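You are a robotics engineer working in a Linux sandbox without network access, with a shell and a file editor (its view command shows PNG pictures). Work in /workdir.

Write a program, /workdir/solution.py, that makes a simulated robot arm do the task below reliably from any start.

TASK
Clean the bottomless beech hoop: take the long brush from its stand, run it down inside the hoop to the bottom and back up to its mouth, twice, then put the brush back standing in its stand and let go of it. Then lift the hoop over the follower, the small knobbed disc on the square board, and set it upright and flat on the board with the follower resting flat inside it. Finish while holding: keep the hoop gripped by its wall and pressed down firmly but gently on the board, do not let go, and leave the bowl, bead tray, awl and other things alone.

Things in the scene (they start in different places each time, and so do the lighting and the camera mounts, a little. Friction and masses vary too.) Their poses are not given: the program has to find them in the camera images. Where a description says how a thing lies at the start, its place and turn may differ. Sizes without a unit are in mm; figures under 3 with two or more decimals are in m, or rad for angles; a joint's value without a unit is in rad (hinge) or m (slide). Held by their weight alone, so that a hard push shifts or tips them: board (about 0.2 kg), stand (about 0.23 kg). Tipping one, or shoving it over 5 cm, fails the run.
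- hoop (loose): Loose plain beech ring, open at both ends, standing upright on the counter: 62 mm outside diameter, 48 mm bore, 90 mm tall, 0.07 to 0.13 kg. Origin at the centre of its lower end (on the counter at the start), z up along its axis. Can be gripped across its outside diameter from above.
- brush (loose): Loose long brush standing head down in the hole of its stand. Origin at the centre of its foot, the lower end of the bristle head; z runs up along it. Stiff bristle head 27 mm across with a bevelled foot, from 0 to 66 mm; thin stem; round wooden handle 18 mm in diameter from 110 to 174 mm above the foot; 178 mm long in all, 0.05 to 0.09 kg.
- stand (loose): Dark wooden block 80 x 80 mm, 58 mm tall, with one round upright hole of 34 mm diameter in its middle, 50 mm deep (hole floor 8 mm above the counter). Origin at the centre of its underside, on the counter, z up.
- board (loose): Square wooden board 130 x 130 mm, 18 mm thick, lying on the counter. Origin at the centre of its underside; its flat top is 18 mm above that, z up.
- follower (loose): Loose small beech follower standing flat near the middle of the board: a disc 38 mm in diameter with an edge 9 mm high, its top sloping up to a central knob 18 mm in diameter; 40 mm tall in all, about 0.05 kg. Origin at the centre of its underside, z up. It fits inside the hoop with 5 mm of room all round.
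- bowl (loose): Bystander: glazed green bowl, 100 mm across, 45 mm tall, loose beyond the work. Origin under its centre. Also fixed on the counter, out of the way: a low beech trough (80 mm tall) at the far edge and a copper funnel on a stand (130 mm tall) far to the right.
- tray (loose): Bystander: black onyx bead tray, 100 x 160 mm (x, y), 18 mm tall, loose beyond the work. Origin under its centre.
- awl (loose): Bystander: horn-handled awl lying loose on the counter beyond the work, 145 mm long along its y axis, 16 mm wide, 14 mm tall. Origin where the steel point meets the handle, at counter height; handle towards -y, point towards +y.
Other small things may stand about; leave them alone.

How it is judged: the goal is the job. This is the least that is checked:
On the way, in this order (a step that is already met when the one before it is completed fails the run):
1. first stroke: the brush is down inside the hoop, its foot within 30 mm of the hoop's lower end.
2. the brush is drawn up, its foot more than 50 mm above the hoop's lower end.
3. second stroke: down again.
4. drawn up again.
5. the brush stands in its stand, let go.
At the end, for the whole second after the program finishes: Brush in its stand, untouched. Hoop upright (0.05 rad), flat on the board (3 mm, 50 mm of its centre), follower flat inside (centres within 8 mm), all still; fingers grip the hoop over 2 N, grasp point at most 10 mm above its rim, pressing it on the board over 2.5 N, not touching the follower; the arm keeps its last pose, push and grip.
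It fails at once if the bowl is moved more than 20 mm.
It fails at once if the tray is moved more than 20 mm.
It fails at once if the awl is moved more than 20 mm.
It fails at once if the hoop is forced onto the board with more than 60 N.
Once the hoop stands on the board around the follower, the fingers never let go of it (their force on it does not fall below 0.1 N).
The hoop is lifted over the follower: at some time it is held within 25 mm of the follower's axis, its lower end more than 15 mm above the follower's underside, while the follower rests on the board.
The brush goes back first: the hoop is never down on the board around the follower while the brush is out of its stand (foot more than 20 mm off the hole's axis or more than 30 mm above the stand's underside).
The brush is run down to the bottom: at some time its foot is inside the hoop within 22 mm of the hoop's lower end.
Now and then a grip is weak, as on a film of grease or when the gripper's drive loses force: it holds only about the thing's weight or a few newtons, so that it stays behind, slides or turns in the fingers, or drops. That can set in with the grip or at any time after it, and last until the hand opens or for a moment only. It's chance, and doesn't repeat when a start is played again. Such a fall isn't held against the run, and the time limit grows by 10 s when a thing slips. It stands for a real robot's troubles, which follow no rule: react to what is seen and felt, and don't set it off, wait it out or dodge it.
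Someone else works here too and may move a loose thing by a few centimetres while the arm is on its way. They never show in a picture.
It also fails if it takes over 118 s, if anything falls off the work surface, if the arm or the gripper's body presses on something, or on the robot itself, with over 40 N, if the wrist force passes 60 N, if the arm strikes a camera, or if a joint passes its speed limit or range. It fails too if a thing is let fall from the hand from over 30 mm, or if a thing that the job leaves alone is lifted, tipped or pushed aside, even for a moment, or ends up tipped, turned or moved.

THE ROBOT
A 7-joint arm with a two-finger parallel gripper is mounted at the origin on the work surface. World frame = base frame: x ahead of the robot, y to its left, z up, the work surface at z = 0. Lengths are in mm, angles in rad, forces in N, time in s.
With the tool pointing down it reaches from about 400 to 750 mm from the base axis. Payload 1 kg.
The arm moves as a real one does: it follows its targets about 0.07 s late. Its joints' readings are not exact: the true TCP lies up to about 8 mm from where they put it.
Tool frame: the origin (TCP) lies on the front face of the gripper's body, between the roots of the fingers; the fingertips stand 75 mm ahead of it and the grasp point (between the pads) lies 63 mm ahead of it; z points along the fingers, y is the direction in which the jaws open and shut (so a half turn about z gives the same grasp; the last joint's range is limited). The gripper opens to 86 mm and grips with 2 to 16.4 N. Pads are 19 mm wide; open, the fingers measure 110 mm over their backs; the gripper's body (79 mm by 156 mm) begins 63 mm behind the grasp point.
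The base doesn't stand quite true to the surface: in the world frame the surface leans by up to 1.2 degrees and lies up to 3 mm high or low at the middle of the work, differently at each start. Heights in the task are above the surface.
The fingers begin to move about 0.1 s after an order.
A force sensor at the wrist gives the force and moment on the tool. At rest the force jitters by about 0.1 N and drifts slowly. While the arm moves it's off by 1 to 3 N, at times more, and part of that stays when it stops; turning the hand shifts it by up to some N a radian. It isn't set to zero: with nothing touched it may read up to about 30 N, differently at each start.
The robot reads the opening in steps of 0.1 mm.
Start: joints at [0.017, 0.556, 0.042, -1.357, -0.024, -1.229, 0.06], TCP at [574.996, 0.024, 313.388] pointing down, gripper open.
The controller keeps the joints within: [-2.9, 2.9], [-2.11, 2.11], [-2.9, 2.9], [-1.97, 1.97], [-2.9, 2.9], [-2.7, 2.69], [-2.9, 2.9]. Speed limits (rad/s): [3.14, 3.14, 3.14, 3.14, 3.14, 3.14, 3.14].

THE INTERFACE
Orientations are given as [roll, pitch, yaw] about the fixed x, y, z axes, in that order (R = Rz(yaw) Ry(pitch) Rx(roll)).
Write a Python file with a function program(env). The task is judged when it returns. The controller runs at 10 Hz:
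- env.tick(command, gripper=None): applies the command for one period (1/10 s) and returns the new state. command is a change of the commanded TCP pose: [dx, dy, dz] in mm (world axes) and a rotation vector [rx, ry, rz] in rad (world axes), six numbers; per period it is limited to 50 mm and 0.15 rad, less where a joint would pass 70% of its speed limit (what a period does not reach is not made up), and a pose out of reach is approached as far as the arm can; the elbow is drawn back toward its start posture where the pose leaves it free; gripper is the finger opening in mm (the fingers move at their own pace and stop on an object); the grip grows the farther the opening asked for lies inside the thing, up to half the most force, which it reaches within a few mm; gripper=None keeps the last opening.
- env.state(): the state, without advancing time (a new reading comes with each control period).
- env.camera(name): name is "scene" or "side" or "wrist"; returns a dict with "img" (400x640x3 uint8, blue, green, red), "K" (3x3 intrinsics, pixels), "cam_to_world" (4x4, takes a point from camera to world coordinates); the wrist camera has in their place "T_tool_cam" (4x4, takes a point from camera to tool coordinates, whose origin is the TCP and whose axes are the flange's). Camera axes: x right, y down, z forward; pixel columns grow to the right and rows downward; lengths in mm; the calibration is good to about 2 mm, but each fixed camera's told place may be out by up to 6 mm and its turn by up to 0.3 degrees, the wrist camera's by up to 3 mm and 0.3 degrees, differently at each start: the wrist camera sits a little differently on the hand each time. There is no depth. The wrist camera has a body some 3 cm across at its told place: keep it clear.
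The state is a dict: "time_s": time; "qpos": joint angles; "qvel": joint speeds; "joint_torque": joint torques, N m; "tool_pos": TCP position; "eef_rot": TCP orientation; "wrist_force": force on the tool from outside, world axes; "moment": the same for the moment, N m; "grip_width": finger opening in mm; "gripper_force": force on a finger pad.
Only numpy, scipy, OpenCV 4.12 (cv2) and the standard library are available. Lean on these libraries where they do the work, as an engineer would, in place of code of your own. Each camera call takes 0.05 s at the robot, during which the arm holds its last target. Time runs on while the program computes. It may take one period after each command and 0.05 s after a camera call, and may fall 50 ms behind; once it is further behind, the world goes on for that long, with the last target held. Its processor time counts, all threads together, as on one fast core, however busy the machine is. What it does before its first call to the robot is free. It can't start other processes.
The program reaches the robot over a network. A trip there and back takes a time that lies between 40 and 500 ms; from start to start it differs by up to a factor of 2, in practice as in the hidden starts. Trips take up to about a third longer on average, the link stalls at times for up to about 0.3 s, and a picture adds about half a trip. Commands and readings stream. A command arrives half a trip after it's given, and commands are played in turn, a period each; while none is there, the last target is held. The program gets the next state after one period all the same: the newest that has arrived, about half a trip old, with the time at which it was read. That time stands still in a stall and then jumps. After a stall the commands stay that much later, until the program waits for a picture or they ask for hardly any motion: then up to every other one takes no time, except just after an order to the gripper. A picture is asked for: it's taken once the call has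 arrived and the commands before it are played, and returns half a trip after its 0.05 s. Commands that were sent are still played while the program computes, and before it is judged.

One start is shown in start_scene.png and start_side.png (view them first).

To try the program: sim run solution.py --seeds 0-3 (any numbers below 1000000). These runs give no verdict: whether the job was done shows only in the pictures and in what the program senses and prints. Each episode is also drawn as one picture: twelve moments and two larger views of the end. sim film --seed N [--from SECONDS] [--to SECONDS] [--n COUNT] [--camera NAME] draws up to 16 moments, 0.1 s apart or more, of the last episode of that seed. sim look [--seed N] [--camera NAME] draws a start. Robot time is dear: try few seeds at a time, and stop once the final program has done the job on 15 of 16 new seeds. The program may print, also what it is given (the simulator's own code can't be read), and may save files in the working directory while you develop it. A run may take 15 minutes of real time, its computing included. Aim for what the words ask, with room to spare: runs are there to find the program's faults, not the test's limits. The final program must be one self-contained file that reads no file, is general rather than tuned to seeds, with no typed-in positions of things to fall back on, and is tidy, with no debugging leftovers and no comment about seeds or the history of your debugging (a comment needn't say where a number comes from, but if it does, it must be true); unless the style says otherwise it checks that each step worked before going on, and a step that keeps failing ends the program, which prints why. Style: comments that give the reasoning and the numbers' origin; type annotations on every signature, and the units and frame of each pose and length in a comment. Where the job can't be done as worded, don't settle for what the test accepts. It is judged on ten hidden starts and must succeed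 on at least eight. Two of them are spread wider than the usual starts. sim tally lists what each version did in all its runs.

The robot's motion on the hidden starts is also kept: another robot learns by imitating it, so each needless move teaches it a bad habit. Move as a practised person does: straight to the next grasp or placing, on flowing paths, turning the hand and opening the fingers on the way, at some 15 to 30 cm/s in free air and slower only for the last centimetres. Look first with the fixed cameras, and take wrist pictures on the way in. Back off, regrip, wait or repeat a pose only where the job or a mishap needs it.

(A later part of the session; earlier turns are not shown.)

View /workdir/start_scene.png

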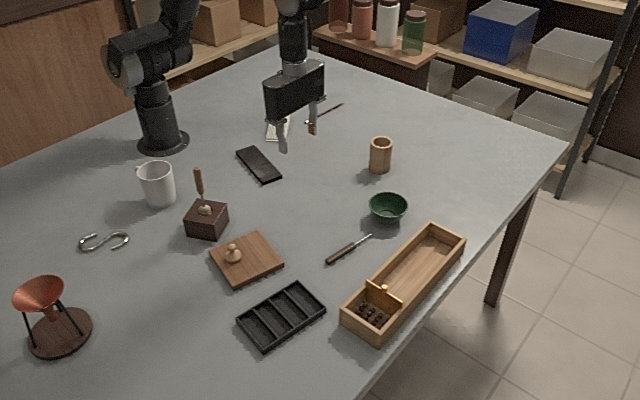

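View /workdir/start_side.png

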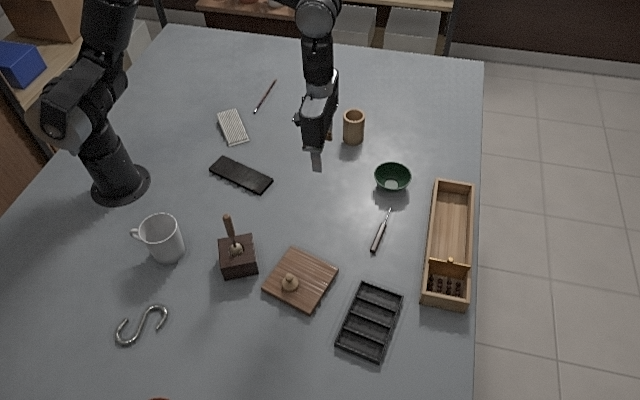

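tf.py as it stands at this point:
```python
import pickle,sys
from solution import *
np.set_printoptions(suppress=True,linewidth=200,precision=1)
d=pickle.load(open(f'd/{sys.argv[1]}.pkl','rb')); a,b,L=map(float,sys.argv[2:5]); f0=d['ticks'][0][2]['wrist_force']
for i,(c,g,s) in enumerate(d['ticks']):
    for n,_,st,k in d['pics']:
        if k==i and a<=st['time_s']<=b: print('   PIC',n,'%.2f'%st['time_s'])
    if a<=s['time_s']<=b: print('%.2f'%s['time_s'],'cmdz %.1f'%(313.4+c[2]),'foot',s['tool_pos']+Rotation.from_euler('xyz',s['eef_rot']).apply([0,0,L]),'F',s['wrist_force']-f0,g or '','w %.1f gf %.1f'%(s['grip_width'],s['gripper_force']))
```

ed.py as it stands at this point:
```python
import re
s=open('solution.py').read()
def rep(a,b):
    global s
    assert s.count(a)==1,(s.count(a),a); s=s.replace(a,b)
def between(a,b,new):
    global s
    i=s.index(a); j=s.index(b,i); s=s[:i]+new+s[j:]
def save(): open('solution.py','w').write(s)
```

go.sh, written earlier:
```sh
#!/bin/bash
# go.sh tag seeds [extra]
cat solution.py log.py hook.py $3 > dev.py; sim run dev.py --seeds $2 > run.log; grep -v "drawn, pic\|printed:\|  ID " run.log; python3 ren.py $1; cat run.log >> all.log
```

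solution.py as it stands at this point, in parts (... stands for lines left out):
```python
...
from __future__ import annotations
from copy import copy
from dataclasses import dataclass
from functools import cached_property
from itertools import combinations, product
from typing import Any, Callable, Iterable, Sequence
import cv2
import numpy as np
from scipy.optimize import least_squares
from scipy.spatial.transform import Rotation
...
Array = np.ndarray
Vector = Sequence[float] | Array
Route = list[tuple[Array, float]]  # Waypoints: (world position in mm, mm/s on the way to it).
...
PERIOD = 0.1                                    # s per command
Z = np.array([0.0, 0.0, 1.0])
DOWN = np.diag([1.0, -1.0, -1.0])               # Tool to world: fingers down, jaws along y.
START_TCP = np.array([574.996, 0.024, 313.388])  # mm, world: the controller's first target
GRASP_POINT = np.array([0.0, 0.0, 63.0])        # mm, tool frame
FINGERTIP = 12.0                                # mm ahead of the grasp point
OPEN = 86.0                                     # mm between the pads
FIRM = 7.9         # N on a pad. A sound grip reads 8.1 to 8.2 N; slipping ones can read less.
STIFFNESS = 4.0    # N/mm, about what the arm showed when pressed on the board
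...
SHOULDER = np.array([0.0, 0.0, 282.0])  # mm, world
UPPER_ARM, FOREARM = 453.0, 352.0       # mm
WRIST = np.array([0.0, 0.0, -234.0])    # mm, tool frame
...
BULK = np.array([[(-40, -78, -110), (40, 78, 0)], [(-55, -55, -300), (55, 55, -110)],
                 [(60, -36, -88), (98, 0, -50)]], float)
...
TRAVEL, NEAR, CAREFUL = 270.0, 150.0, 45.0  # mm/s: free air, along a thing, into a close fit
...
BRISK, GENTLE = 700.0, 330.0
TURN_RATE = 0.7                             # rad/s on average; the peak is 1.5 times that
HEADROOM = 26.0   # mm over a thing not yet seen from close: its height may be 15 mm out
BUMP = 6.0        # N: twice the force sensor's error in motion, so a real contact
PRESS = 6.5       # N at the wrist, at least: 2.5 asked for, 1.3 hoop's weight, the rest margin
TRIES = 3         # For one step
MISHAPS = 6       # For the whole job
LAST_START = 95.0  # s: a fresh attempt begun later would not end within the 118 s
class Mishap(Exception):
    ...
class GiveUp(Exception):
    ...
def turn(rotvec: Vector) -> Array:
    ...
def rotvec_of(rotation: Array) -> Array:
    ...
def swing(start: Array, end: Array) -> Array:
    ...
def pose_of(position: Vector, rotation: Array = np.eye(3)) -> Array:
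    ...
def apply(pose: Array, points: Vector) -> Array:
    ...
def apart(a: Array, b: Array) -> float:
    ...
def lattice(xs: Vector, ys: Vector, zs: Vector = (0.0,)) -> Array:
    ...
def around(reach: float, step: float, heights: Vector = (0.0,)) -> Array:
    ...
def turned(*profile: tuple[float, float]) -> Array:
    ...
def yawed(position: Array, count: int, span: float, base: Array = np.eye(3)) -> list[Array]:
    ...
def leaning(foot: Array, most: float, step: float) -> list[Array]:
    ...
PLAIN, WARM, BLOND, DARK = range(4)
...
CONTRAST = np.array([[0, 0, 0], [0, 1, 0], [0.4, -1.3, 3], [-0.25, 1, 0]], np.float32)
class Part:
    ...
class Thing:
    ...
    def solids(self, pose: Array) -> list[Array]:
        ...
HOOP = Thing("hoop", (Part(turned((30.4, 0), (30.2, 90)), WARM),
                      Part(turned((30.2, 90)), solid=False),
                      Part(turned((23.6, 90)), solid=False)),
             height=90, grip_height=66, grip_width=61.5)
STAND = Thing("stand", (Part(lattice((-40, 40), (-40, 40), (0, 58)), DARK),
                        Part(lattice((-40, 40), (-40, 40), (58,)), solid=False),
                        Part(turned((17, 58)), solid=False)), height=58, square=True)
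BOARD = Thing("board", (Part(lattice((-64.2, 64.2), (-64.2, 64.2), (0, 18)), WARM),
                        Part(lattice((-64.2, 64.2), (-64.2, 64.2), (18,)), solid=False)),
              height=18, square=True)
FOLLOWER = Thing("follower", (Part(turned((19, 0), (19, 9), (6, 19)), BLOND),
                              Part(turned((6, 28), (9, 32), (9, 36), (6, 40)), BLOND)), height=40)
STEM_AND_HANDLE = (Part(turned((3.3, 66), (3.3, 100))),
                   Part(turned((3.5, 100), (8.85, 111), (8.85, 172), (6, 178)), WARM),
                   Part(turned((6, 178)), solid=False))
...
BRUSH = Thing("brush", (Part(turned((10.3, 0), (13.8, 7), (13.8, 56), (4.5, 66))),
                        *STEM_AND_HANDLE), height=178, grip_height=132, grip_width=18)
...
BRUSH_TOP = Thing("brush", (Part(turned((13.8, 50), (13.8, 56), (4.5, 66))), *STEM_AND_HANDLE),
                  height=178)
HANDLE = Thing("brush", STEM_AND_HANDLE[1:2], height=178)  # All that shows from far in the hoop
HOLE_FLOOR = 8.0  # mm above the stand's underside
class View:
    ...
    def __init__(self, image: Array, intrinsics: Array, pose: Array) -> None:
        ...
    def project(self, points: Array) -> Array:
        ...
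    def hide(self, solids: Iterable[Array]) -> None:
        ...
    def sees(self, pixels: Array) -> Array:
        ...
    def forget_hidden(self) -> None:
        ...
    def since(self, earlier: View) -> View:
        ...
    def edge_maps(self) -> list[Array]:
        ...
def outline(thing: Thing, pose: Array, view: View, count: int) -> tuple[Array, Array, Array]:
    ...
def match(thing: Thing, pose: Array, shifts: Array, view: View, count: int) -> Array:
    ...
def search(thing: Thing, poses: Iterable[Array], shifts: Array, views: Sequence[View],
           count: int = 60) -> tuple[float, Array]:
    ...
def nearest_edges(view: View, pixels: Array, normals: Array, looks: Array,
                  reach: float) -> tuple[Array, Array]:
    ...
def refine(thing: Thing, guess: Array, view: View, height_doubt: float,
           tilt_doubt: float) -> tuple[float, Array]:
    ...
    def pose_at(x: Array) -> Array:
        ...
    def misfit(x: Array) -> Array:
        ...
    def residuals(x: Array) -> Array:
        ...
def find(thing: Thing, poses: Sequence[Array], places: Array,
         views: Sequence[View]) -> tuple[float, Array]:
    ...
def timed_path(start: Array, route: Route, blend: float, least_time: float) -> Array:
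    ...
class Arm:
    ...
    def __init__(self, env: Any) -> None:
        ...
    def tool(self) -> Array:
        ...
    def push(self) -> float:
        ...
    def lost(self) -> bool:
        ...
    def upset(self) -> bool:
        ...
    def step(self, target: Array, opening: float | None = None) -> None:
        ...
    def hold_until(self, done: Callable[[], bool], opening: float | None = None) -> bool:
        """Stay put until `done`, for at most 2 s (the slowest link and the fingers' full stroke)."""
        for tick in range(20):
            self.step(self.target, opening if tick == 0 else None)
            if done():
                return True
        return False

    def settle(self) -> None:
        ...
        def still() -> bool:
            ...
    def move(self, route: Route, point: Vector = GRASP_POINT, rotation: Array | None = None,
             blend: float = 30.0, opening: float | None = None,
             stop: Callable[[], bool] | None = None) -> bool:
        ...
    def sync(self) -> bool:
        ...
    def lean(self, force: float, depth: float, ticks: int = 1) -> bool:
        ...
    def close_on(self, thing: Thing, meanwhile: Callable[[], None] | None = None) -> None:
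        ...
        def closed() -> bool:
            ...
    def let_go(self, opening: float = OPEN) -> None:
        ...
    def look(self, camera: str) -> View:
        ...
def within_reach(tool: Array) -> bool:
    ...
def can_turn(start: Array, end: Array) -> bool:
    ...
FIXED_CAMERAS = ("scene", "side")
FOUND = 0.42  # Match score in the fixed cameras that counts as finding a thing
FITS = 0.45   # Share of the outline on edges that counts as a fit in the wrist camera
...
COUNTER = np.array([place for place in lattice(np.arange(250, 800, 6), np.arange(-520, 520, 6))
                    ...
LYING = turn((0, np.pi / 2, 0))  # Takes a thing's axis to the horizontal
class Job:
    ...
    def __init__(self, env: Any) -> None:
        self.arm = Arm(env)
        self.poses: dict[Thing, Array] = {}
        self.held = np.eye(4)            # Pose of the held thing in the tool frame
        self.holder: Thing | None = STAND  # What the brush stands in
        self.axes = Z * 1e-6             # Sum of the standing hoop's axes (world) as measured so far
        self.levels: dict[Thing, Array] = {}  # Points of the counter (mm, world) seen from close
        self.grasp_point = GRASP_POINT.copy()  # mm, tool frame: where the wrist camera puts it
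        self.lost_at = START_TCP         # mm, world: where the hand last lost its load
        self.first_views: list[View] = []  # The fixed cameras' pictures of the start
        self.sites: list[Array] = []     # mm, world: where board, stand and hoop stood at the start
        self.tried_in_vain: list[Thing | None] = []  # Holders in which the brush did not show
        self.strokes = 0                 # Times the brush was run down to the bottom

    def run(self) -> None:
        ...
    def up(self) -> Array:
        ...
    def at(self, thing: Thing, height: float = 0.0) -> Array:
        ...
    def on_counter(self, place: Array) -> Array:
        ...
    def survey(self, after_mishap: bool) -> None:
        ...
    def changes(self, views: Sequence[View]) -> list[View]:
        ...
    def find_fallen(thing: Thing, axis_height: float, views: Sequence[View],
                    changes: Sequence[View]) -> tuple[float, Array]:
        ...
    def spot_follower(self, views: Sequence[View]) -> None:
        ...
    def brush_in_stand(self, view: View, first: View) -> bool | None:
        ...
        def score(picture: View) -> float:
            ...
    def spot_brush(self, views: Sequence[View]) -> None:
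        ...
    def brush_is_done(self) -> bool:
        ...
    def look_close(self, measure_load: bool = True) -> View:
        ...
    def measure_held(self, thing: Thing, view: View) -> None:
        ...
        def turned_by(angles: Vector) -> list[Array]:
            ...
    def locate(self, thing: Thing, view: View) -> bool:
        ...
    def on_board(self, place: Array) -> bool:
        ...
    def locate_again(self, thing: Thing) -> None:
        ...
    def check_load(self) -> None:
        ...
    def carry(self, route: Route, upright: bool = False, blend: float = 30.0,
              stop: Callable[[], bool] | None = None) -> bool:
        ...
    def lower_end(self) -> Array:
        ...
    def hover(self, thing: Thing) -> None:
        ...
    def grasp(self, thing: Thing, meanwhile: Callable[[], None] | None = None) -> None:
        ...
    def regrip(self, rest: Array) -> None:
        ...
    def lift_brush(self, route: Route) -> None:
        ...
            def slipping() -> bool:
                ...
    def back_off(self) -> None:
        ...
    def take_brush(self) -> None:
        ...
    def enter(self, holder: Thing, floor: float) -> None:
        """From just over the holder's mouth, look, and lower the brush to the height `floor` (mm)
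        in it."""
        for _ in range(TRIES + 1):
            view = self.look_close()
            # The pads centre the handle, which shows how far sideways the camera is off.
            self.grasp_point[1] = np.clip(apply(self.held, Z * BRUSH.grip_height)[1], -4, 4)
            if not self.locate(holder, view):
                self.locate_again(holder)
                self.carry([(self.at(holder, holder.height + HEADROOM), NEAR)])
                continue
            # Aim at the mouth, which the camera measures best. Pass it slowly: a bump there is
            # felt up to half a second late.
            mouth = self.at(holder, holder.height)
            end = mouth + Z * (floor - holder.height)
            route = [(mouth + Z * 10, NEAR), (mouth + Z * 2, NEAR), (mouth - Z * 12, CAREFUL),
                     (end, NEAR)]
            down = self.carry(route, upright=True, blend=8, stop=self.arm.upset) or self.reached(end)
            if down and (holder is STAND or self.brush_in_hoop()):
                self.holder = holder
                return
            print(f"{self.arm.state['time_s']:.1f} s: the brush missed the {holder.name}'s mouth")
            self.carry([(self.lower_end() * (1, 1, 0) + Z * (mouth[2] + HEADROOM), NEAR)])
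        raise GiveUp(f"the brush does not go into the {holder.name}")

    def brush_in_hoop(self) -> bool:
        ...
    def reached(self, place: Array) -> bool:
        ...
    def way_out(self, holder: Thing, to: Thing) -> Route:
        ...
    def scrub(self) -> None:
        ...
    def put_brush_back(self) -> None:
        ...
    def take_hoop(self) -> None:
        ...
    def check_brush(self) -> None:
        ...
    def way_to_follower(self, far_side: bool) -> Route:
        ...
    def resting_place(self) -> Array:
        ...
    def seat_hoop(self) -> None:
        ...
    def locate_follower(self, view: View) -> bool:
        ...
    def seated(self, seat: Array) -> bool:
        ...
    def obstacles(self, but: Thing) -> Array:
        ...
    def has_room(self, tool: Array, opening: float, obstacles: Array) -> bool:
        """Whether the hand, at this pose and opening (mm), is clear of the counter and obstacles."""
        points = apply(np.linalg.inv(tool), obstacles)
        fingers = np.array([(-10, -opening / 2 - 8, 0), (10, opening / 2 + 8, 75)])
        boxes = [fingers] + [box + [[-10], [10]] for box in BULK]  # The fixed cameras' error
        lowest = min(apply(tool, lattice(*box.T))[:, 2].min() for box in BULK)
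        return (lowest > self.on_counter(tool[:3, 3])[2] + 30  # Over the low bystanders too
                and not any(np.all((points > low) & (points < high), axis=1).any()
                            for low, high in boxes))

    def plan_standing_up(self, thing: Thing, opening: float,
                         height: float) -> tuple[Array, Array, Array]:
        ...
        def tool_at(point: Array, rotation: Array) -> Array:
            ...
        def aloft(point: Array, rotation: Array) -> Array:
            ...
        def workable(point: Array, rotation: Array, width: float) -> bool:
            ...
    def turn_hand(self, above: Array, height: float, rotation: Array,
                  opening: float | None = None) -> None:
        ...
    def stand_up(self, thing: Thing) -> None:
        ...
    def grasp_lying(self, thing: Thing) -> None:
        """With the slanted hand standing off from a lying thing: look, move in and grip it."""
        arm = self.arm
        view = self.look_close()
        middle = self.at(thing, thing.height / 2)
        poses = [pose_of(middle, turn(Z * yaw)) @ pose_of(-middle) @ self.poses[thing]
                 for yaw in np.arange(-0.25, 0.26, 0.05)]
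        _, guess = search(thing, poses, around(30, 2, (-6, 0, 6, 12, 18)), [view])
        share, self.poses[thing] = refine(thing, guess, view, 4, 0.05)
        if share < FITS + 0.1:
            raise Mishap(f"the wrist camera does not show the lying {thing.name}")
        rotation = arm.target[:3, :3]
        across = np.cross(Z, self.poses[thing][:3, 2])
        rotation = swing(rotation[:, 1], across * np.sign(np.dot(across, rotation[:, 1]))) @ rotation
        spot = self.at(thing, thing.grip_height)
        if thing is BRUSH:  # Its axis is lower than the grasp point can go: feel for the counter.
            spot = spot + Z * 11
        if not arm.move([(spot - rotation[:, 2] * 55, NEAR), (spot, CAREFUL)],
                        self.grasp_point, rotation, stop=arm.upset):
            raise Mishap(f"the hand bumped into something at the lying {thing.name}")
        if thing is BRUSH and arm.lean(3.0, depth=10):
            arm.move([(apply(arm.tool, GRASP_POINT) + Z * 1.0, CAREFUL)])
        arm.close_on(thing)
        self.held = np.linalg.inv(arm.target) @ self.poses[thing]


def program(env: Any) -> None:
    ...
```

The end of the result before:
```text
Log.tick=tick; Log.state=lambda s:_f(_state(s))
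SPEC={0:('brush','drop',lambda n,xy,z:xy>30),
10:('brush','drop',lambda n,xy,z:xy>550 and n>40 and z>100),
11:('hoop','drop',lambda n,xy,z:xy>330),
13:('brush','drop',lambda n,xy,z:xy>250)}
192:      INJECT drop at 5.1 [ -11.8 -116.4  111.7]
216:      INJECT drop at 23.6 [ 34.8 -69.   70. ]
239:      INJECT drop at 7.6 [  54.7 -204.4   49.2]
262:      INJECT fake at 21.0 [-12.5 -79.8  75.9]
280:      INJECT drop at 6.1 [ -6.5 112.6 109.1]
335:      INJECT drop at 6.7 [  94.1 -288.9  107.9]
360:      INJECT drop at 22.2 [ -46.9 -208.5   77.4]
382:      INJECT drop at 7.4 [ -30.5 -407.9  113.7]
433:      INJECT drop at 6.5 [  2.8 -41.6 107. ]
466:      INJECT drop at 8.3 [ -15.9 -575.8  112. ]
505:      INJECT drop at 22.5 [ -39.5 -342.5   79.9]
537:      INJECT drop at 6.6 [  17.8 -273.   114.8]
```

```bash
cd /workdir && cat inj0.py > inj.py && cat >> inj.py <<'E'
SPEC={12:('brush','drop',lambda n,xy,z:z>25),
14:('hoop','drop',lambda n,xy,z:z>25),
15:('brush','drop',lambda n,xy,z:xy>120),
2:('hoop','fake',lambda n,xy,z:xy>60)}
E
./go.sh i 12,14,15,2 inj.py | grep -v '^      [0-9]'
```

```text
seed 12: ran (37.18 s, 1.06 s of it while the program computed)
  peaks (forces smoothed over 0.04 s; joint_speed as a share of its limit): {'wrist_N': 10.04, 'joint_speed': 0.25}
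      INJECT drop at 4.9 [ 0.   0.  33.9]
    5.9 s: the brush slipped out of the fingers
      find board 0.91 [519.4 -33.8   0. ] [0. 0. 1.]
      find stand 0.73 [545.  200.4   0. ] [0. 0. 1.]
      find hoop 0.92 [ 609.9 -208.9    0. ] [0. 0. 1.]
      find hoop 0.37 [322.4 322.5  31. ] [0.3 1.  0. ]
      glance 0.75
      glance 0.63
      find brush 0.70 [539.  206.4   8. ] [0. 0. 1.]
      glance 0.78
    Done: the hoop stands round the follower, pressed with 10.3 N.
seed 14: ran (38.16 s, 0.8 s of it while the program computed)
  peaks (forces smoothed over 0.04 s; joint_speed as a share of its limit): {'wrist_N': 8.52, 'joint_speed': 0.19}
      glance 0.68
      INJECT drop at 20.0 [-0.1  1.1 31.2]
    20.6 s: weak grip on the hoop, gripping again
    21.4 s: the hoop slipped out of the fingers
      find board 0.81 [492.2 286.    0. ] [0. 0. 1.]
      find stand 0.79 [579.  -64.8   0. ] [0. 0. 1.]
      find hoop 0.90 [ 485.1 -194.3    0. ] [0. 0. 1.]
      find hoop 0.38 [528.6 285.9  31. ] [-1.  -0.1  0. ]
      glance 0.70
      glance 0.72
      glance 0.71
    Done: the hoop stands round the follower, pressed with 8.7 N.
seed 15: ran (33.97 s, 6.62 s of it while the program computed)
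  peaks (forces smoothed over 0.04 s; joint_speed as a share of its limit): {'wrist_N': 2.2, 'joint_speed': 0.18}
    4.1 s: weak grip on the brush, gripping again
      INJECT drop at 7.6 [-45.7 124.5 113.3]
    8.9 s: the brush slipped out of the fingers
      find board 0.88 [ 455.9 -190.     0. ] [0. 0. 1.]
      find stand 0.86 [513.9  27.    0. ] [0. 0. 1.]
      find hoop 0.67 [422.4 285.2   0. ] [0. 0. 1.]
      find hoop 0.38 [436.5 355.   31. ] [-0.5  0.9  0. ]
      glance 0.24
      glance 0.74
      glance 0.25
      glance 0.72
      find brush 0.13 [503.9  54.    8. ] [0.  0.1 1. ]
      find brush 0.78 [441.  293.5   0. ] [ 0.  -0.2  1. ]
      find brush 0.64 [443.2 255.8   0. ] [0. 0. 1.]
      find brush 0.53 [434.1 305.8  12. ] [-0.4  0.9  0. ]
    12.3 s: the wrist camera does not show the brush
      find board 0.88 [ 456. -190.    0.] [0. 0. 1.]
      find stand 0.86 [513.9  27.    0. ] [0. 0. 1.]
      find hoop 0.67 [422.4 285.2   0. ] [0. 0. 1.]
      find hoop 0.38 [436.5 355.   31. ] [-0.5  0.9  0. ]
      glance 0.22
      glance 0.74
      glance 0.26
      glance 0.72
      find brush 0.11 [508.7   2.1   8. ] [ 0.  -0.1  1. ]
      find brush 0.79 [441.1 293.5   0. ] [ 0.  -0.2  1. ]
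      find brush 0.65 [443.1 255.7   0. ] [0. 0. 1.]
      find brush 0.49 [349.5 475.1  12. ] [ 0.5 -0.9  0. ]
    16.5 s: the wrist camera does not show the brush
      find board 0.88 [ 456. -190.    0.] [0. 0. 1.]
      find stand 0.86 [513.9  27.    0. ] [0. 0. 1.]
      find hoop 0.67 [422.4 285.2   0. ] [0. 0. 1.]
      find hoop 0.38 [434.5 361.   31. ] [-0.5  0.9  0. ]
      glance 0.25
      glance 0.74
      glance 0.27
      glance 0.72
      find brush 0.12 [504.9  54.    8. ] [0.  0.1 1. ]
      find brush 0.79 [441.1 293.6   0. ] [ 0.  -0.2  1. ]
      find brush 0.65 [443.1 255.7   0. ] [0. 0. 1.]
      find brush 0.53 [434.1 305.8  12. ] [-0.4  0.9  0. ]
    20.5 s: the wrist camera does not show the brush
      find board 0.88 [ 456. -190.    0.] [0. 0. 1.]
      find stand 0.86 [513.8  27.    0. ] [0. 0. 1.]
      find hoop 0.67 [422.4 285.2   0. ] [0. 0. 1.]
      find hoop 0.38 [436.5 355.   31. ] [-0.5  0.9  0. ]
      glance 0.24
      glance 0.74
      glance 0.26
      glance 0.72
      find brush 0.12 [505.8  54.    8. ] [0.  0.1 1. ]
      find brush 0.79 [438.6 277.9   0. ] [ 0.  -0.1  1. ]
      find brush 0.62 [441.9 261.4   0. ] [0. 0. 1.]
      find brush 0.53 [434.1 305.8  12. ] [-0.4  0.9  0. ]
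    24.8 s: the wrist camera does not show the brush
      find board 0.88 [ 455.9 -190.     0. ] [0. 0. 1.]
      find stand 0.86 [513.9  27.    0. ] [0. 0. 1.]
      find hoop 0.67 [422.4 285.2   0. ] [0. 0. 1.]
      find hoop 0.35 [431.2 354.4  31. ] [-0.4  0.9  0. ]
      glance 0.26
      glance 0.74
      glance 0.26
      glance 0.72
      find brush 0.07 [523.9  23.    8. ] [-0.1  0.   1. ]
      find brush 0.78 [416.9 276.5   0. ] [ 0.2 -0.1  1. ]
      find brush 0.62 [443.5 262.5   0. ] [0. 0. 1.]
      find brush 0.50 [327.5 521.1  12. ] [ 0.5 -0.9  0. ]
    27.7 s: the wrist camera does not show the brush
      find board 0.88 [ 456. -190.    0.] [0. 0. 1.]
      find stand 0.86 [513.9  27.    0. ] [0. 0. 1.]
      find hoop 0.67 [422.5 285.2   0. ] [0. 0. 1.]
      find hoop 0.38 [267.  355.5  31. ] [0.9 0.5 0. ]
      glance 0.27
      glance 0.74
      glance 0.27
      glance 0.72
      find brush 0.13 [504.9  54.    8. ] [0.  0.1 1. ]
      find brush 0.78 [441.2 294.    0. ] [ 0.  -0.2  1. ]
      find brush 0.62 [443.5 262.5   0. ] [0. 0. 1.]
      find brush 0.53 [434.1 305.8  12. ] [-0.4  0.9  0. ]
    31.0 s: the wrist camera does not show the brush
    Stopped: 7 attempts went wrong.
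seed 2: ran (38.99 s, 0.86 s of it while the program computed)
  peaks (forces smoothed over 0.04 s; joint_speed as a share of its limit): {'wrist_N': 8.86, 'joint_speed': 0.26}
      glance 0.78
      INJECT fake at 22.6 [ 32.5 -63.   82.1]
    22.8 s: weak grip on the hoop, gripping again
    24.5 s: the hoop slipped out of the fingers
      find board 0.81 [ 590.7 -267.5    0. ] [0. 0. 1.]
      find stand 0.83 [524.5 374.    0. ] [0. 0. 1.]
      find hoop 0.88 [496.3 -80.8   0. ] [0. 0. 1.]
      find hoop 0.85 [520.2 -95.1  31. ] [-0.8  0.6  0. ]
      glance 0.77
      glance 0.78
      glance 0.77
    Done: the hoop stands round the follower, pressed with 8.2 N.
4 run
```

```bash
cd /workdir && awk '/^seed 15/,/^seed 2:/' run.log | grep '^      [0-9]' ; awk '/^seed 2:/,0' run.log; ls pics | grep _15; python3 tf.py i2 21.5 25.5 L; cat ov.py
```

```bash
cd /workdir && python3 ov.py i15 8 29 all
```

View /workdir/pics/z.png

```text
      1.9 stand    q0.86 [515.9  36.6  -5.2] [ 6. -4.] tool [ -4.4 -10.8 292.5] [7. 4.] err [ 0.  -0.2  0.3]
      1.9 brush    q0.79 [516.9  36.2   2.7] [  6. -22.] tool [ -3.4 -10.4 284.6] [ 6. 22.] err [ 0.  -0.2  0.3]
      12.3 hoop     q0.88 [417.  293.6  -1.9] [ 14. -14.] tool [ -5.8  -8.2 275.9] [15. 14.] err [0.3 0.2 0.2]
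      12.6 brush    q0.34 [422.9 308.   -1.6] [247. -46.] tool [  0.1 -22.6 275.6] [247.  45.] err [0.3 0.2 0.2]
      16.5 brush    q0.36 [440.8 278.4  -2.3] [7. 1.] tool [  0.2 -19.1 279.1] [ -6. -16.] err [0.2 0.3 0.3]
      20.5 hoop     q0.85 [416.9 293.7  -0.7] [ 19. -16.] tool [ -3.1  -5.1 278.2] [7. 2.] err [0.2 0.5 0.4]
      20.8 brush    q0.37 [423.1 306.9  -0.1] [257. -37.] tool [  3.1 -18.2 277.6] [245.  24.] err [0.2 0.5 0.4]
      24.8 brush    q0.22 [461.  247.9  -3.5] [15. -2.] tool [ 22.2  17.3 280.6] [ -1. -14.] err [0.2 0.4 0.3]
      27.7 hoop     q0.82 [416.4 294.7  -0.2] [ 17. -14.] tool [ -2.1  -6.6 277.9] [-1. -1.] err [-0.  -0.3 -0.6]
      28.0 brush    q0.35 [422.3 308.9   0.3] [252. -51.] tool [  3.8 -20.9 277.5] [235.  37.] err [-0.  -0.3 -0.6]
      31.0 brush    q0.29 [442.9 266.2  -1.9] [-38.  20.] tool [  2.6  -1.1 280. ] [-53. -34.] err [ 0.2 -0.5  0.2]
seed 2: ran (38.99 s, 0.86 s of it while the program computed)
  peaks (forces smoothed over 0.04 s; joint_speed as a share of its limit): {'wrist_N': 8.86, 'joint_speed': 0.26}
  printed:
      2.9 stand    q0.66 [517.3 370.1  -4.1] [ 8. 12.] tool [ -3.8   2.9 291.4] [  8. -11.] err [ 0.3 -1.   0.3]
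      2.9 brush    q0.82 [518.5 371.6   4. ] [  1. -20.] tool [ -2.6   1.4 283.3] [ 1. 21.] err [ 0.3 -1.   0.3]
      7.8 brush    q0.91 [473.3  25.6 119.2] [-3. -7.] tool [  0.1  -1.3 193.2] [-0.  5.] err [0.3 1.2 1.4]
      7.9 brush    q0.95 [473.   25.6 117.4] [-9. -8.] tool [ -0.1  -1.2 195. ] [-7.  7.] err [0.3 1.2 1.4]
      7.9 hoop     q0.93 [465.   27.1  -4.6] [  8. -13.] tool [ -8.4  -2.6 317. ] [11. 12.] err [0.3 1.2 1.4]
      10.1 hoop     q0.87 [465.2  26.3  -3.7] [ 10. -14.] tool [ -0.9  -1.6 198.2] [-4.  8.] err [ 0.2 -0.   0.2]
      15.6 brush    q0.91 [518.2 370.9  81.2] [ 10. -15.] tool [ -0.   -1.6 194.3] [-4.  9.] err [ 0.  -0.6  0.7]
      15.6 brush    q0.93 [518.1 370.8  80.6] [  8. -15.] tool [ -0.1  -1.6 195. ] [-7.  9.] err [ 0.  -0.6  0.7]
      15.6 stand    q0.71 [517.7 370.6  -2.9] [14. -3.] tool [  0.6  -0.9 278.4] [ 0. -3.] err [ 0.  -0.6  0.7]
      20.3 hoop     q0.88 [463.8  25.8  -6.3] [ 13. -14.] tool [ -2.3   2.3 194.7] [ 6. -1.] err [0.7 1.1 1.2]
      glance 0.78
      INJECT fake at 22.6 [ 32.5 -63.   82.1]
    22.8 s: weak grip on the hoop, gripping again
    24.5 s: the hoop slipped out of the fingers
      find board 0.81 [ 590.7 -267.5    0. ] [0. 0. 1.]
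      find stand 0.83 [524.5 374.    0. ] [0. 0. 1.]
      find hoop 0.88 [496.3 -80.8   0. ] [0. 0. 1.]
      find hoop 0.85 [520.2 -95.1  31. ] [-0.8  0.6  0. ]
      glance 0.77
      glance 0.78
      29.1 hoop     q0.87 [490.  -75.9  -6.8] [  8. -18.] tool [ -5.5  -3.3 190.2] [-2.  4.] err [ 0.4 -0.1  0.4]
      glance 0.77
      32.5 hoop     q0.76 [ 581.4 -201.1   64.1] [ 12. -23.] tool [ -0.4  -1.3 129.2] [1. 6.] err [-0.4  2.4 -0. ]
      32.6 board    q0.82 [ 583.7 -265.3  -11.2] [  9. -13.] tool [  2.6  64.1 203.4] [-1. -4.] err [-0.4  2.4 -0. ]
      32.6 follower q0.78 [ 610.5 -262.5    6.5] [  8. -19.] tool [ 29.2  61.1 185.5] [-3.  3.] err [-0.4  2.4 -0. ]
      36.0 hoop     q0.69 [ 611.  -262.8    9. ] [ 14. -15.] tool [ -0.4  -1.5 128.3] [6. 7.] err [ 0.4 -0.4  2. ]
    Done: the hoop stands round the follower, pressed with 8.2 N.
    ID 1196044
seed 2 drawn, picture: /workdir/pics/film_62_2.png
seed 12 drawn, picture: /workdir/pics/film_62_12.png
seed 14 drawn, picture: /workdir/pics/film_62_14.png
seed 15 drawn, picture: /workdir/pics/film_62_15.png
4 run
film_62_15.png
import pickle,sys
from solution import *
d=pickle.load(open(f'd/{sys.argv[1]}.pkl','rb')); T={'top':BRUSH_TOP,**{t.name:t for t in(HOOP,STAND,BOARD,FOLLOWER,BRUSH)}}
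a,b=(map(float,sys.argv[2:4]) if len(sys.argv)>2 else (0,999))
ims=[]
for i,(n,c,st,k) in enumerate(d['pics']):
    if not a<=st['time_s']<=b or (n!='wrist' and i<len(d['pics'])-2 and len(sys.argv)<5): continue
    im=cv2.convertScaleAbs(c['img'],alpha=1.25)
    if n=='wrist':
        tool=pose_of(st['tool_pos'],Rotation.from_euler('xyz',st['eef_rot']).as_matrix()); v=View(c['img'],c['K'],tool@c['T_tool_cam'])
        for j,name,P in d['notes']:
            if j==i:
                for q in v.project(apply(P,outline(T[name],P,v,90)[0])): cv2.circle(im,tuple(np.round(q*8).astype(int)),7,(0,255,0),-1,cv2.LINE_AA,3)
    cv2.putText(im,'%.1f'%st['time_s'],(5,20),0,.7,(0,255,255),2); ims.append(im)
while len(ims)%3: ims.append(ims[0]*0)
cv2.imwrite('pics/z.png',np.vstack([np.hstack(ims[i:i+3]) for i in range(0,len(ims),3)]))
Traceback (most recent call last):
  File "/workdir/tf.py", line 4, in <module>
    d=pickle.load(open(f'd/{sys.argv[1]}.pkl','rb')); a,b,L=map(float,sys.argv[2:5]); f0=d['ticks'][0][2]['wrist_force']
                                                      ^^^^^
ValueError: could not convert string to float: 'L'
```

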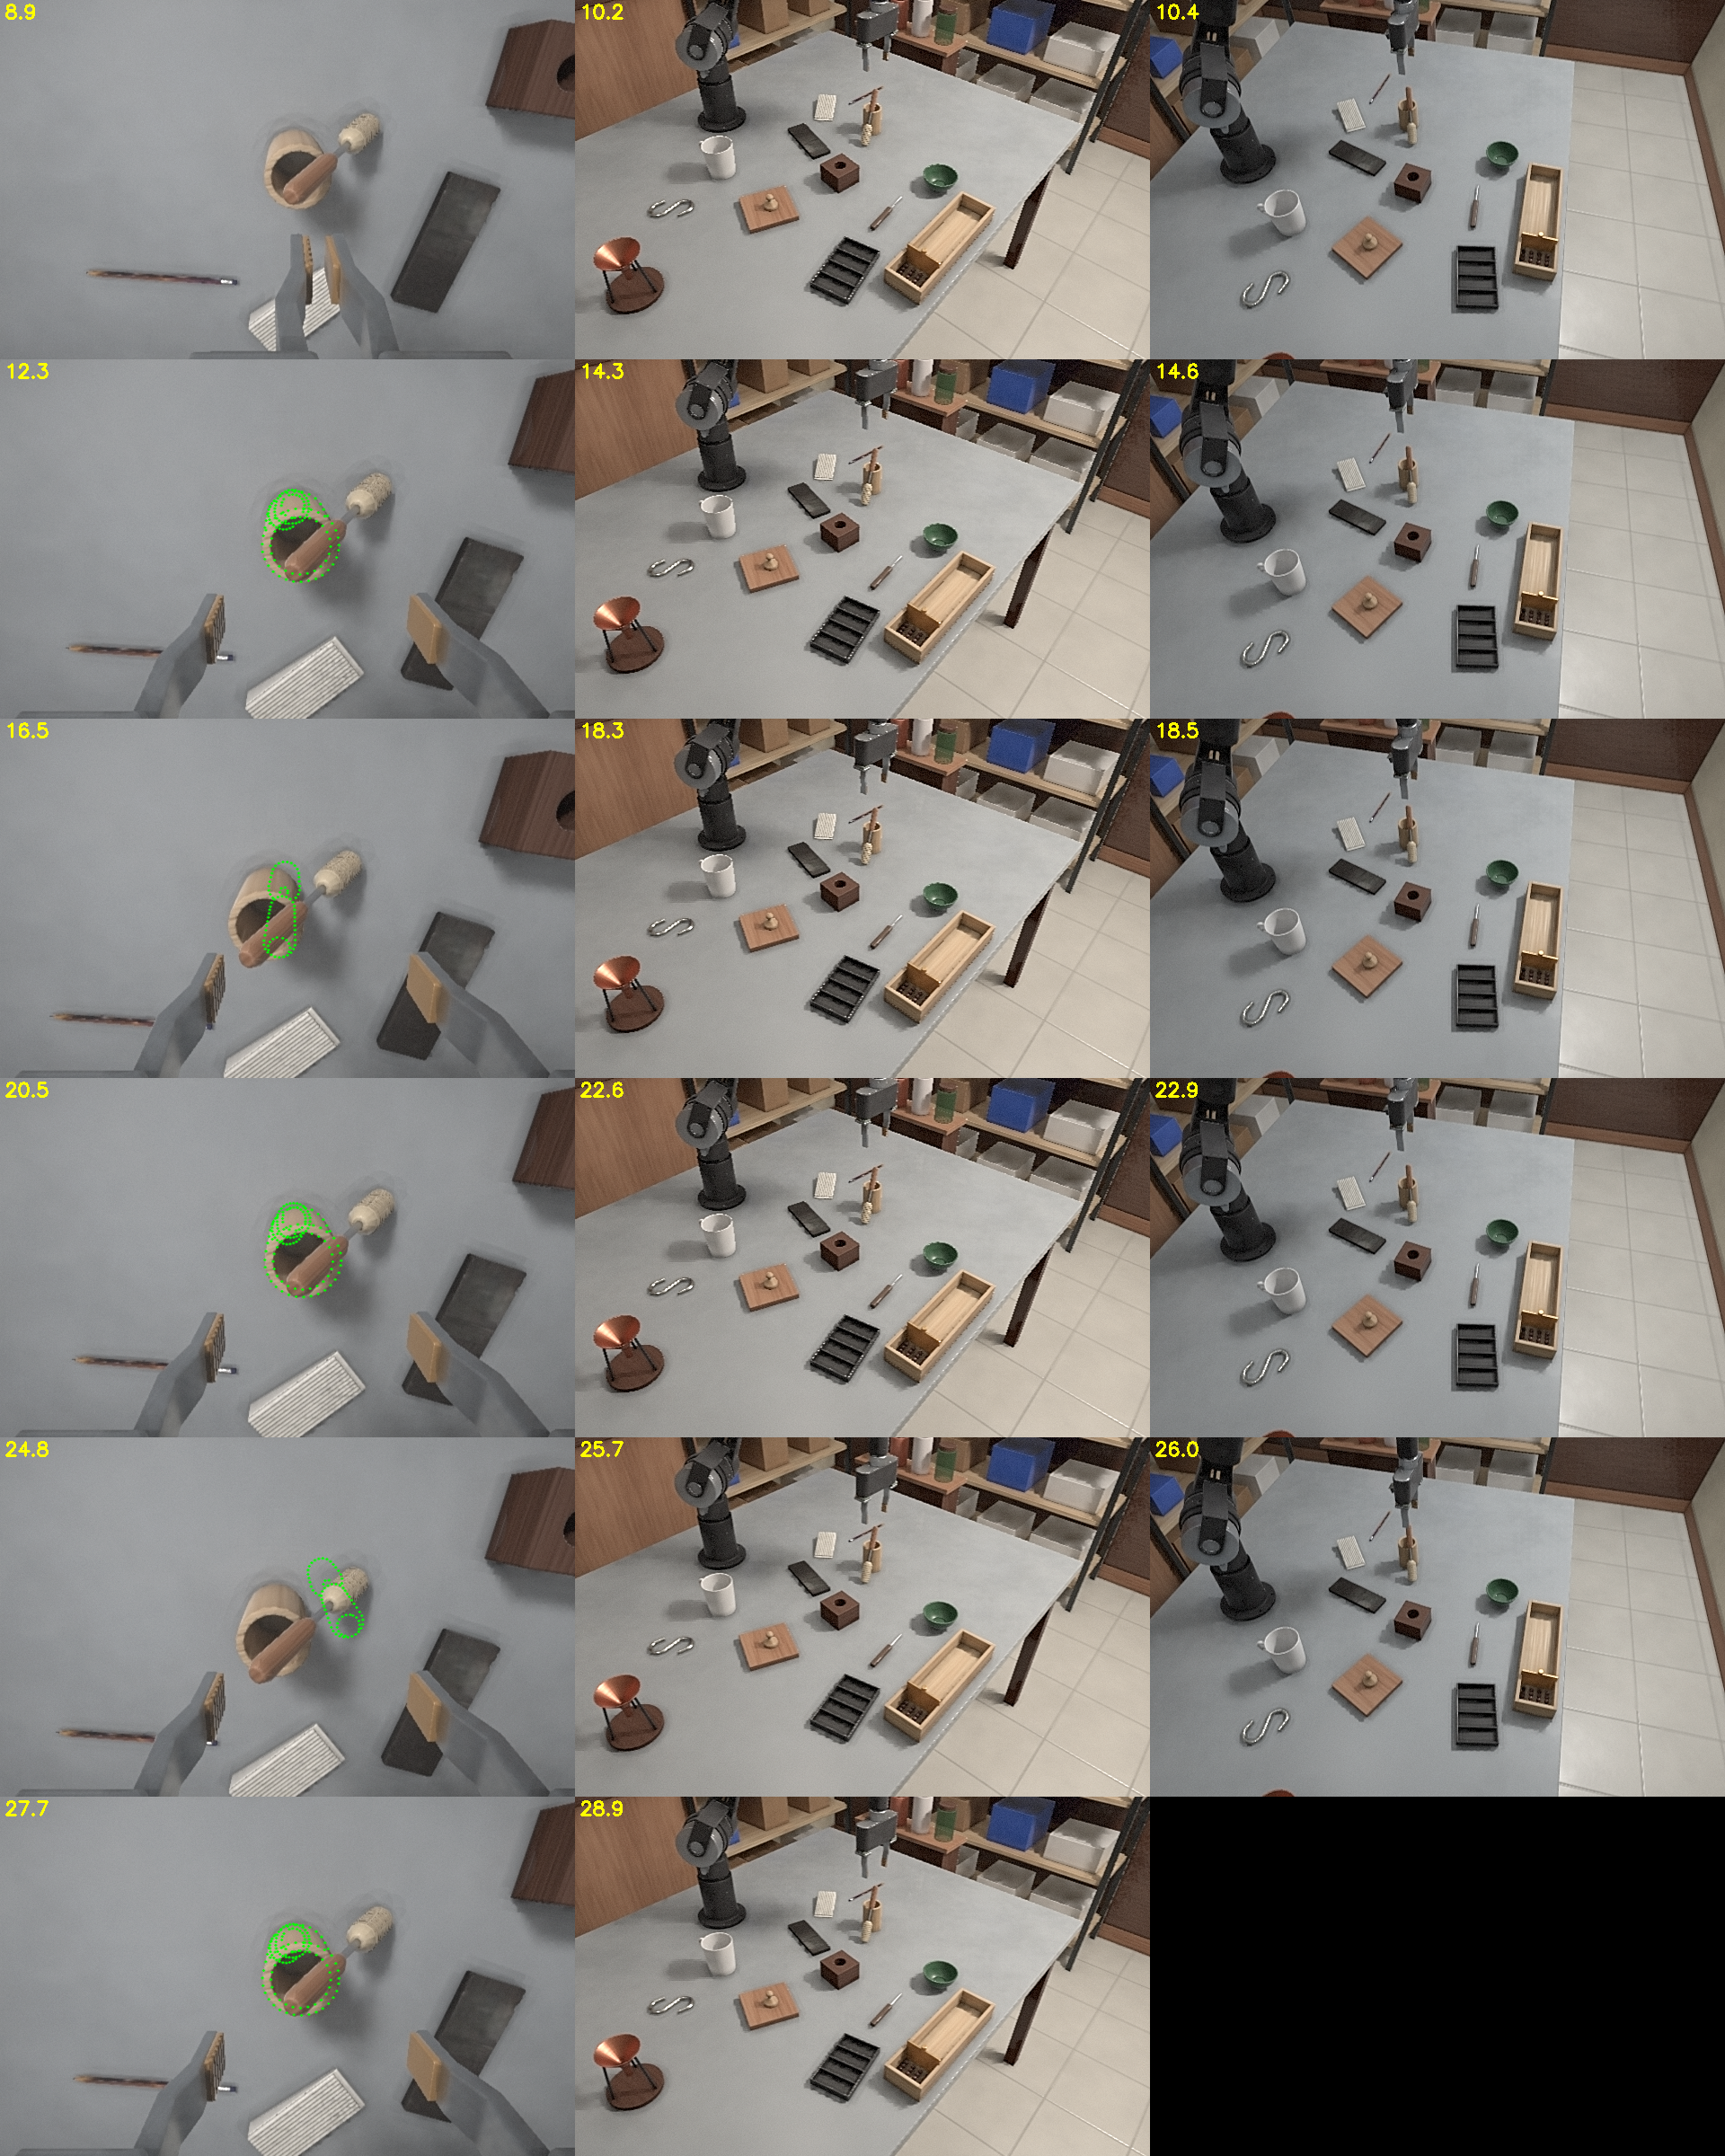

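```bash
cd /workdir && cat tf.py; python3 tf.py i2 22.2 25.5 129; python3 - <<'E'
import pickle
d=pickle.load(open('/workdir/d/i15.pkl','rb'))
for c,g,st in d['ticks']:
    if 3<st['time_s']<7.8: print('%.2f'%st['time_s'],c[:3].round(),g,st['grip_width'],round(st['gripper_force'],2))
E
```

```text
import pickle,sys
from solution import *
np.set_printoptions(suppress=True,linewidth=200,precision=1)
d=pickle.load(open(f'd/{sys.argv[1]}.pkl','rb')); a,b,L=map(float,sys.argv[2:5]); f0=d['ticks'][0][2]['wrist_force']
for i,(c,g,s) in enumerate(d['ticks']):
    for n,_,st,k in d['pics']:
        if k==i and a<=st['time_s']<=b: print('   PIC',n,'%.2f'%st['time_s'])
    if a<=s['time_s']<=b: print('%.2f'%s['time_s'],'cmdz %.1f'%(313.4+c[2]),'foot',s['tool_pos']+Rotation.from_euler('xyz',s['eef_rot']).apply([0,0,L]),'F',s['wrist_force']-f0,g or '','w %.1f gf %.1f'%(s['grip_width'],s['gripper_force']))
22.27 cmdz 188.0 foot [458.7  24.9  13.6] F [-0.4 -1.3 -1.6]  w 62.6 gf 8.2
22.37 cmdz 198.1 foot [460.5  24.   32. ] F [ 1.5 -1.3 -1.1]  w 62.6 gf 8.2
22.48 cmdz 203.3 foot [465.1  20.1  52.1] F [ 0.3  0.9 -1.7]  w 62.6 gf 8.2
22.57 cmdz 204.9 foot [469.7  11.2  62.5] F [ 0.3 -0.3 -0.9]  w 62.6 gf 8.2
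22.68 cmdz 205.0 foot [478.9  -7.7  71.6] F [ 0.4  1.1 -1.5]  w 62.6 gf 8.2
22.78 cmdz 205.0 foot [491.2 -31.   77.7] F [-2.  -0.6  1.9]  w 62.6 gf 8.2
22.88 cmdz 205.0 foot [500.2 -51.7  77.6] F [-2.7  0.1 -0.6]  w 62.6 gf 8.2
22.96 cmdz 205.0 foot [508.7 -67.8  76.9] F [-0.  -1.6 -3.5]  w 62.6 gf 8.2
23.07 cmdz 205.0 foot [511.2 -72.5  76.4] F [-0.  -1.  -1.9]  w 62.6 gf 8.2
23.18 cmdz 205.0 foot [512.1 -67.6  76.3] F [ 0.6  0.6 -1. ]  w 62.6 gf 8.2
23.27 cmdz 205.0 foot [512.1 -70.1  76.7] F [-0.6 -0.6 -1.2]  w 62.6 gf 8.2
23.37 cmdz 205.0 foot [513.1 -69.3  76.7] F [-0.   0.6 -0.5]  w 62.6 gf 8.2
23.48 cmdz 205.0 foot [512.9 -69.6  75.9] F [-0.3 -0.1 -1.1]  w 62.6 gf 8.2
23.57 cmdz 205.0 foot [512.9 -70.2  75.9] F [-0.1 -0.5 -0.8]  w 62.6 gf 8.2
23.68 cmdz 205.0 foot [513.  -70.2  75.9] F [-0.1  0.1 -0.9]  w 62.6 gf 8.2
23.77 cmdz 203.9 foot [513.  -70.4  75.8] F [-0.3 -0.1 -0.8]  w 62.6 gf 8.2
23.87 cmdz 200.8 foot [513.  -70.5  75.8] F [-0.3 -0.3 -0.8]  w 62.6 gf 8.2
23.98 cmdz 195.0 foot [513.5 -71.   75.7] F [-1.  -0.2 -1.2]  w 62.6 gf 8.2
24.08 cmdz 187.2 foot [513.6 -74.4  74.4] F [ 0.3 -0.7 -0.8]  w 62.6 gf 8.2
24.18 cmdz 178.5 foot [510.3 -75.5  70.6] F [ 0.1  0.6 -0.2]  w 60.4 gf 7.9
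24.24 cmdz 169.7 foot [510.2 -76.2  66.7] F [0.1 0.  0.1]  w 60.3 gf 8.2
24.38 cmdz 161.0 foot [508.8 -76.6  55. ] F [-0.4 -0.7 -0. ]  w 52.4 gf 0.0
24.48 cmdz 157.5 foot [507.6 -76.5  46.1] F [-0.4 -0.2  1.3]  w 51.6 gf 0.0
24.57 cmdz 157.5 foot [508.3 -76.7  39.2] F [ 0.6 -1.4  0.1] 86.0 w 51.5 gf 0.0
24.68 cmdz 157.5 foot [508.1 -77.1  30.7] F [ 0.6 -0.6 -1.2]  w 51.5 gf 0.0
24.78 cmdz 157.5 foot [507.3 -77.5  29.1] F [-0.1  0.1  3.4]  w 51.5 gf 1.6
24.88 cmdz 157.5 foot [508.  -76.9  28.8] F [0.3 0.4 3.5]  w 62.7 gf 1.7
24.98 cmdz 157.5 foot [507.5 -76.1  28.3] F [0.2 0.2 1.8]  w 79.6 gf 0.9
25.06 cmdz 157.5 foot [506.8 -76.1  28.1] F [-0.2 -0.2  0.9]  w 84.4 gf 0.5
25.06 cmdz 157.5 foot [506.8 -76.1  28.1] F [-0.2 -0.2  0.9]  w 84.4 gf 0.5
25.28 cmdz 157.5 foot [506.9 -75.9  28. ] F [ 0.  -0.2  1.1]  w 85.5 gf 0.6
25.38 cmdz 157.5 foot [507.  -75.7  28.1] F [-0. -0.  1.]  w 85.5 gf 0.6
25.48 cmdz 157.5 foot [506.9 -75.9  28. ] F [-0.4 -0.1  1.2]  w 85.5 gf 0.5
3.10 [ -57.   33. -116.] None 85.50399999999999 0.0
3.20 [ -57.   33. -116.] 8 85.50399999999999 0.0
3.28 [ -57.   33. -116.] None 85.50399999999999 0.0
3.38 [ -57.   33. -116.] None 85.50399999999999 0.0
3.48 [ -57.   33. -116.] None 74.24 0.0
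3.60 [ -57.   33. -116.] None 53.888 0.0
3.70 [ -57.   33. -116.] None 35.839999999999996 0.0
3.79 [ -57.   33. -116.] None 19.2 0.02
3.89 [ -57.   33. -116.] None 17.663999999999998 8.18
4.00 [ -57.   33. -113.] None 17.791999999999998 4.1
4.10 [ -57.   33. -112.] None 17.791999999999998 3.57
4.20 [ -57.   33. -112.] None 17.791999999999998 3.56
4.30 [ -57.   33. -112.] None 17.791999999999998 3.56
4.39 [ -57.   33. -112.] None 17.791999999999998 3.56
4.49 [ -57.   33. -112.] None 17.791999999999998 3.56
4.58 [ -57.   33. -112.] None 17.791999999999998 3.56
4.68 [ -57.   33. -112.] None 17.791999999999998 3.56
4.80 [ -57.   33. -112.] None 17.791999999999998 3.56
4.90 [ -57.   33. -112.] None 17.791999999999998 3.56
5.00 [ -57.   33. -112.] None 17.791999999999998 3.56
5.09 [ -57.   33. -114.] None 17.791999999999998 3.56
5.20 [ -57.   33. -115.] None 17.791999999999998 3.56
5.29 [ -57.   33. -116.] None 17.791999999999998 3.56
5.39 [ -57.   33. -116.] 25 17.791999999999998 3.56
5.50 [ -57.   33. -116.] None 17.791999999999998 3.56
5.60 [ -57.   33. -116.] None 18.432000000000002 0.0
5.70 [ -57.   33. -116.] None 24.064 0.01
5.80 [ -57.   33. -116.] 8 24.832 0.0
5.90 [ -57.   33. -116.] None 24.96 0.0
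5.99 [ -57.   33. -116.] None 24.704 0.0
6.10 [ -57.   33. -116.] None 17.663999999999998 8.2
6.18 [ -57.   33. -113.] None 17.663999999999998 8.2
6.30 [ -57.   33. -109.] None 17.663999999999998 8.2
6.40 [ -57.   33. -103.] None 17.663999999999998 8.2
6.49 [-57.  33. -94.] None 17.663999999999998 8.2
6.57 [-57.  33. -81.] None 17.663999999999998 8.2
6.57 [-57.  33. -67.] None 17.663999999999998 8.2
6.57 [-57.  33. -49.] None 17.663999999999998 8.2
6.90 [-58.  34. -30.] None 17.663999999999998 8.2
6.97 [-59.  39. -16.] None 17.663999999999998 8.2
7.10 [-63.  48.  -7.] None 17.663999999999998 8.2
7.20 [-68.  63.  -3.] None 17.663999999999998 8.2
7.28 [-76.  83.  -2.] None 17.663999999999998 8.2
7.39 [-85. 107.  -2.] None 17.663999999999998 8.2
7.50 [-94. 133.  -2.] None 17.663999999999998 8.2
7.60 [-103.  158.   -2.] None 17.663999999999998 8.2
7.69 [-112.  183.   -2.] 24 17.663999999999998 8.2
```

```bash
cd /workdir && python3 - <<'E'
import pickle,glob,itertools
for f in sorted(glob.glob('d/[bnri]*.pkl')):
    d=pickle.load(open(f,'rb'))
    w=[round(st['grip_width'],1) for c,g,st in d['ticks'] if st['gripper_force']>7 and st['grip_width']>50]
    print(f,[(k,len(list(g))) for k,g in itertools.groupby(w)][:12])
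E
```

```text
d/b0.pkl [(62.8, 1), (62.7, 51)]
d/b1.pkl [(60.9, 60)]
d/b2.pkl [(62.6, 50)]
d/b3.pkl [(60.4, 65)]
d/b4.pkl [(61.3, 53)]
d/b5.pkl [(62.6, 34), (62.5, 14)]
d/b6.pkl [(62.8, 58)]
d/b7.pkl [(62.7, 62)]
d/b8.pkl [(62.8, 68)]
d/i12.pkl [(60.4, 58)]
d/i14.pkl [(60.9, 8), (60.7, 75)]
d/i15.pkl []
d/i2.pkl [(62.6, 24), (60.4, 1), (60.3, 1), (62.7, 56)]
d/n100.pkl [(61.8, 70)]
d/n101.pkl [(60.4, 56)]
d/n102.pkl [(61.6, 3), (61.3, 9), (61.2, 16)]
d/n103.pkl [(62.8, 59)]
d/n104.pkl [(60.4, 75)]
d/n105.pkl [(62.7, 65)]
d/n106.pkl [(62.5, 53)]
d/n107.pkl [(62.6, 1), (60.4, 69)]
d/r100.pkl [(61.8, 60)]
d/r102.pkl [(61.6, 49), (61.4, 13)]
d/r105.pkl [(61.6, 67)]
d/r107.pkl [(62.6, 57)]
```

```bash
cd /workdir && tail -8 solution.py; awk 'length>100{print FILENAME": "FNR": "length}' solution.py; python3 - <<'E'
import ast,re
src=open('solution.py').read(); t=ast.parse(src)
for n in ast.walk(t):
    if isinstance(n,ast.FunctionDef):
        if n.returns is None or any(a.annotation is None and a.arg!='self' for a in n.args.args): print('anno',n.name)
        if len(re.findall(r'\b'+n.name+r'\b',src))<2: print('unused',n.name)
names=[x.id for n in t.body if isinstance(n,ast.Assign) for tg in n.targets for x in ast.walk(tg) if isinstance(x,ast.Name)]
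names+=[a.asname or a.name for n in t.body if isinstance(n,(ast.Import,ast.ImportFrom)) for a in n.names]
print([n for n in names if len(re.findall(r'\b'+n+r'\b',src))<2])
print([a for a in set(re.findall(r'self\.(\w+)',src)) if len(re.findall(r'\.'+a+r'\b',src))<2 and 'def '+a not in src])
E
grep -n -i "seed\|debug\|todo\|open(" solution.py
```

```text
    """Do the job and end with the hoop held pressed on the board, or print why not."""
    job = Job(env)
    try:
        job.run()
    except GiveUp as reason:
        print(f"Stopped: {reason}.")
    else:
        print(f"Done: the hoop stands round the follower, pressed with {job.arm.push:.1f} N.")
solution.py: 491: 101
solution.py: 666: 101
solution.py: 1030: 101
solution.py: 1195: 101
solution.py: 1311: 101
unused program
['annotations']
[]
```

```bash
cd /workdir && python3 - <<'E'
from ed import *
rep('''for at most 2 s (the slowest link and the fingers' full stroke)."""''','''for 2 s at most (a slow link plus the fingers' full stroke)."""''')
rep("# Sum of the standing hoop's axes (world) as measured so far","# Sum of the standing hoop's measured axes (world)")
rep('''            down = self.carry(route, upright=True, blend=8, stop=self.arm.upset) or self.reached(end)
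            if down and (holder is STAND or self.brush_in_hoop()):''','''            smooth = self.carry(route, upright=True, blend=8, stop=self.arm.upset)
            if (smooth or self.reached(end)) and (holder is STAND or self.brush_in_hoop()):''')
rep('"""Whether the hand, at this pose and opening (mm), is clear of the counter and obstacles."""','"""Whether the hand, at this pose and opening (mm), clears the counter and the obstacles."""')
rep('''        across = np.cross(Z, self.poses[thing][:3, 2])
        rotation = swing(rotation[:, 1], across * np.sign(np.dot(across, rotation[:, 1]))) @ rotation''','''        jaws, across = rotation[:, 1], np.cross(Z, self.poses[thing][:3, 2])
        rotation = swing(jaws, across * np.sign(np.dot(across, jaws))) @ rotation''')
save()
E
awk 'length>100{print FNR": "length}' solution.py; md5sum solution.py; sim run solution.py --seeds 200-203
```

```text
776aac553f455e2ed6f60c81c9dca9cb  solution.py
seed 200: ran (31.41 s, 0.5 s of it while the program computed)
  peaks (forces smoothed over 0.04 s; joint_speed as a share of its limit): {'wrist_N': 9.54, 'joint_speed': 0.21}
  printed:
    Done: the hoop stands round the follower, pressed with 10.3 N.
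seed 201: ran (34.47 s, 0.82 s of it while the program computed)
  peaks (forces smoothed over 0.04 s; joint_speed as a share of its limit): {'wrist_N': 6.71, 'joint_speed': 0.2}
  printed:
    27.3 s: the hoop is not down round the follower
    Done: the hoop stands round the follower, pressed with 7.4 N.
seed 202: ran (29.69 s, 0.4 s of it while the program computed)
  peaks (forces smoothed over 0.04 s; joint_speed as a share of its limit): {'wrist_N': 7.77, 'joint_speed': 0.25}
  printed:
    Done: the hoop stands round the follower, pressed with 8.5 N.
seed 203: ran (29.8 s, 0.53 s of it while the program computed)
  peaks (forces smoothed over 0.04 s; joint_speed as a share of its limit): {'wrist_N': 6.97, 'joint_speed': 0.19}; upsets: ['hoop was moved 23 mm at 3.7 s']
  printed:
    Done: the hoop stands round the follower, pressed with 8.7 N.
seed 200 drawn, picture: /workdir/pics/film_66_200.png
seed 201 drawn, picture: /workdir/pics/film_66_201.png
seed 202 drawn, picture: /workdir/pics/film_66_202.png
seed 203 drawn, picture: /workdir/pics/film_66_203.png
4 run
```

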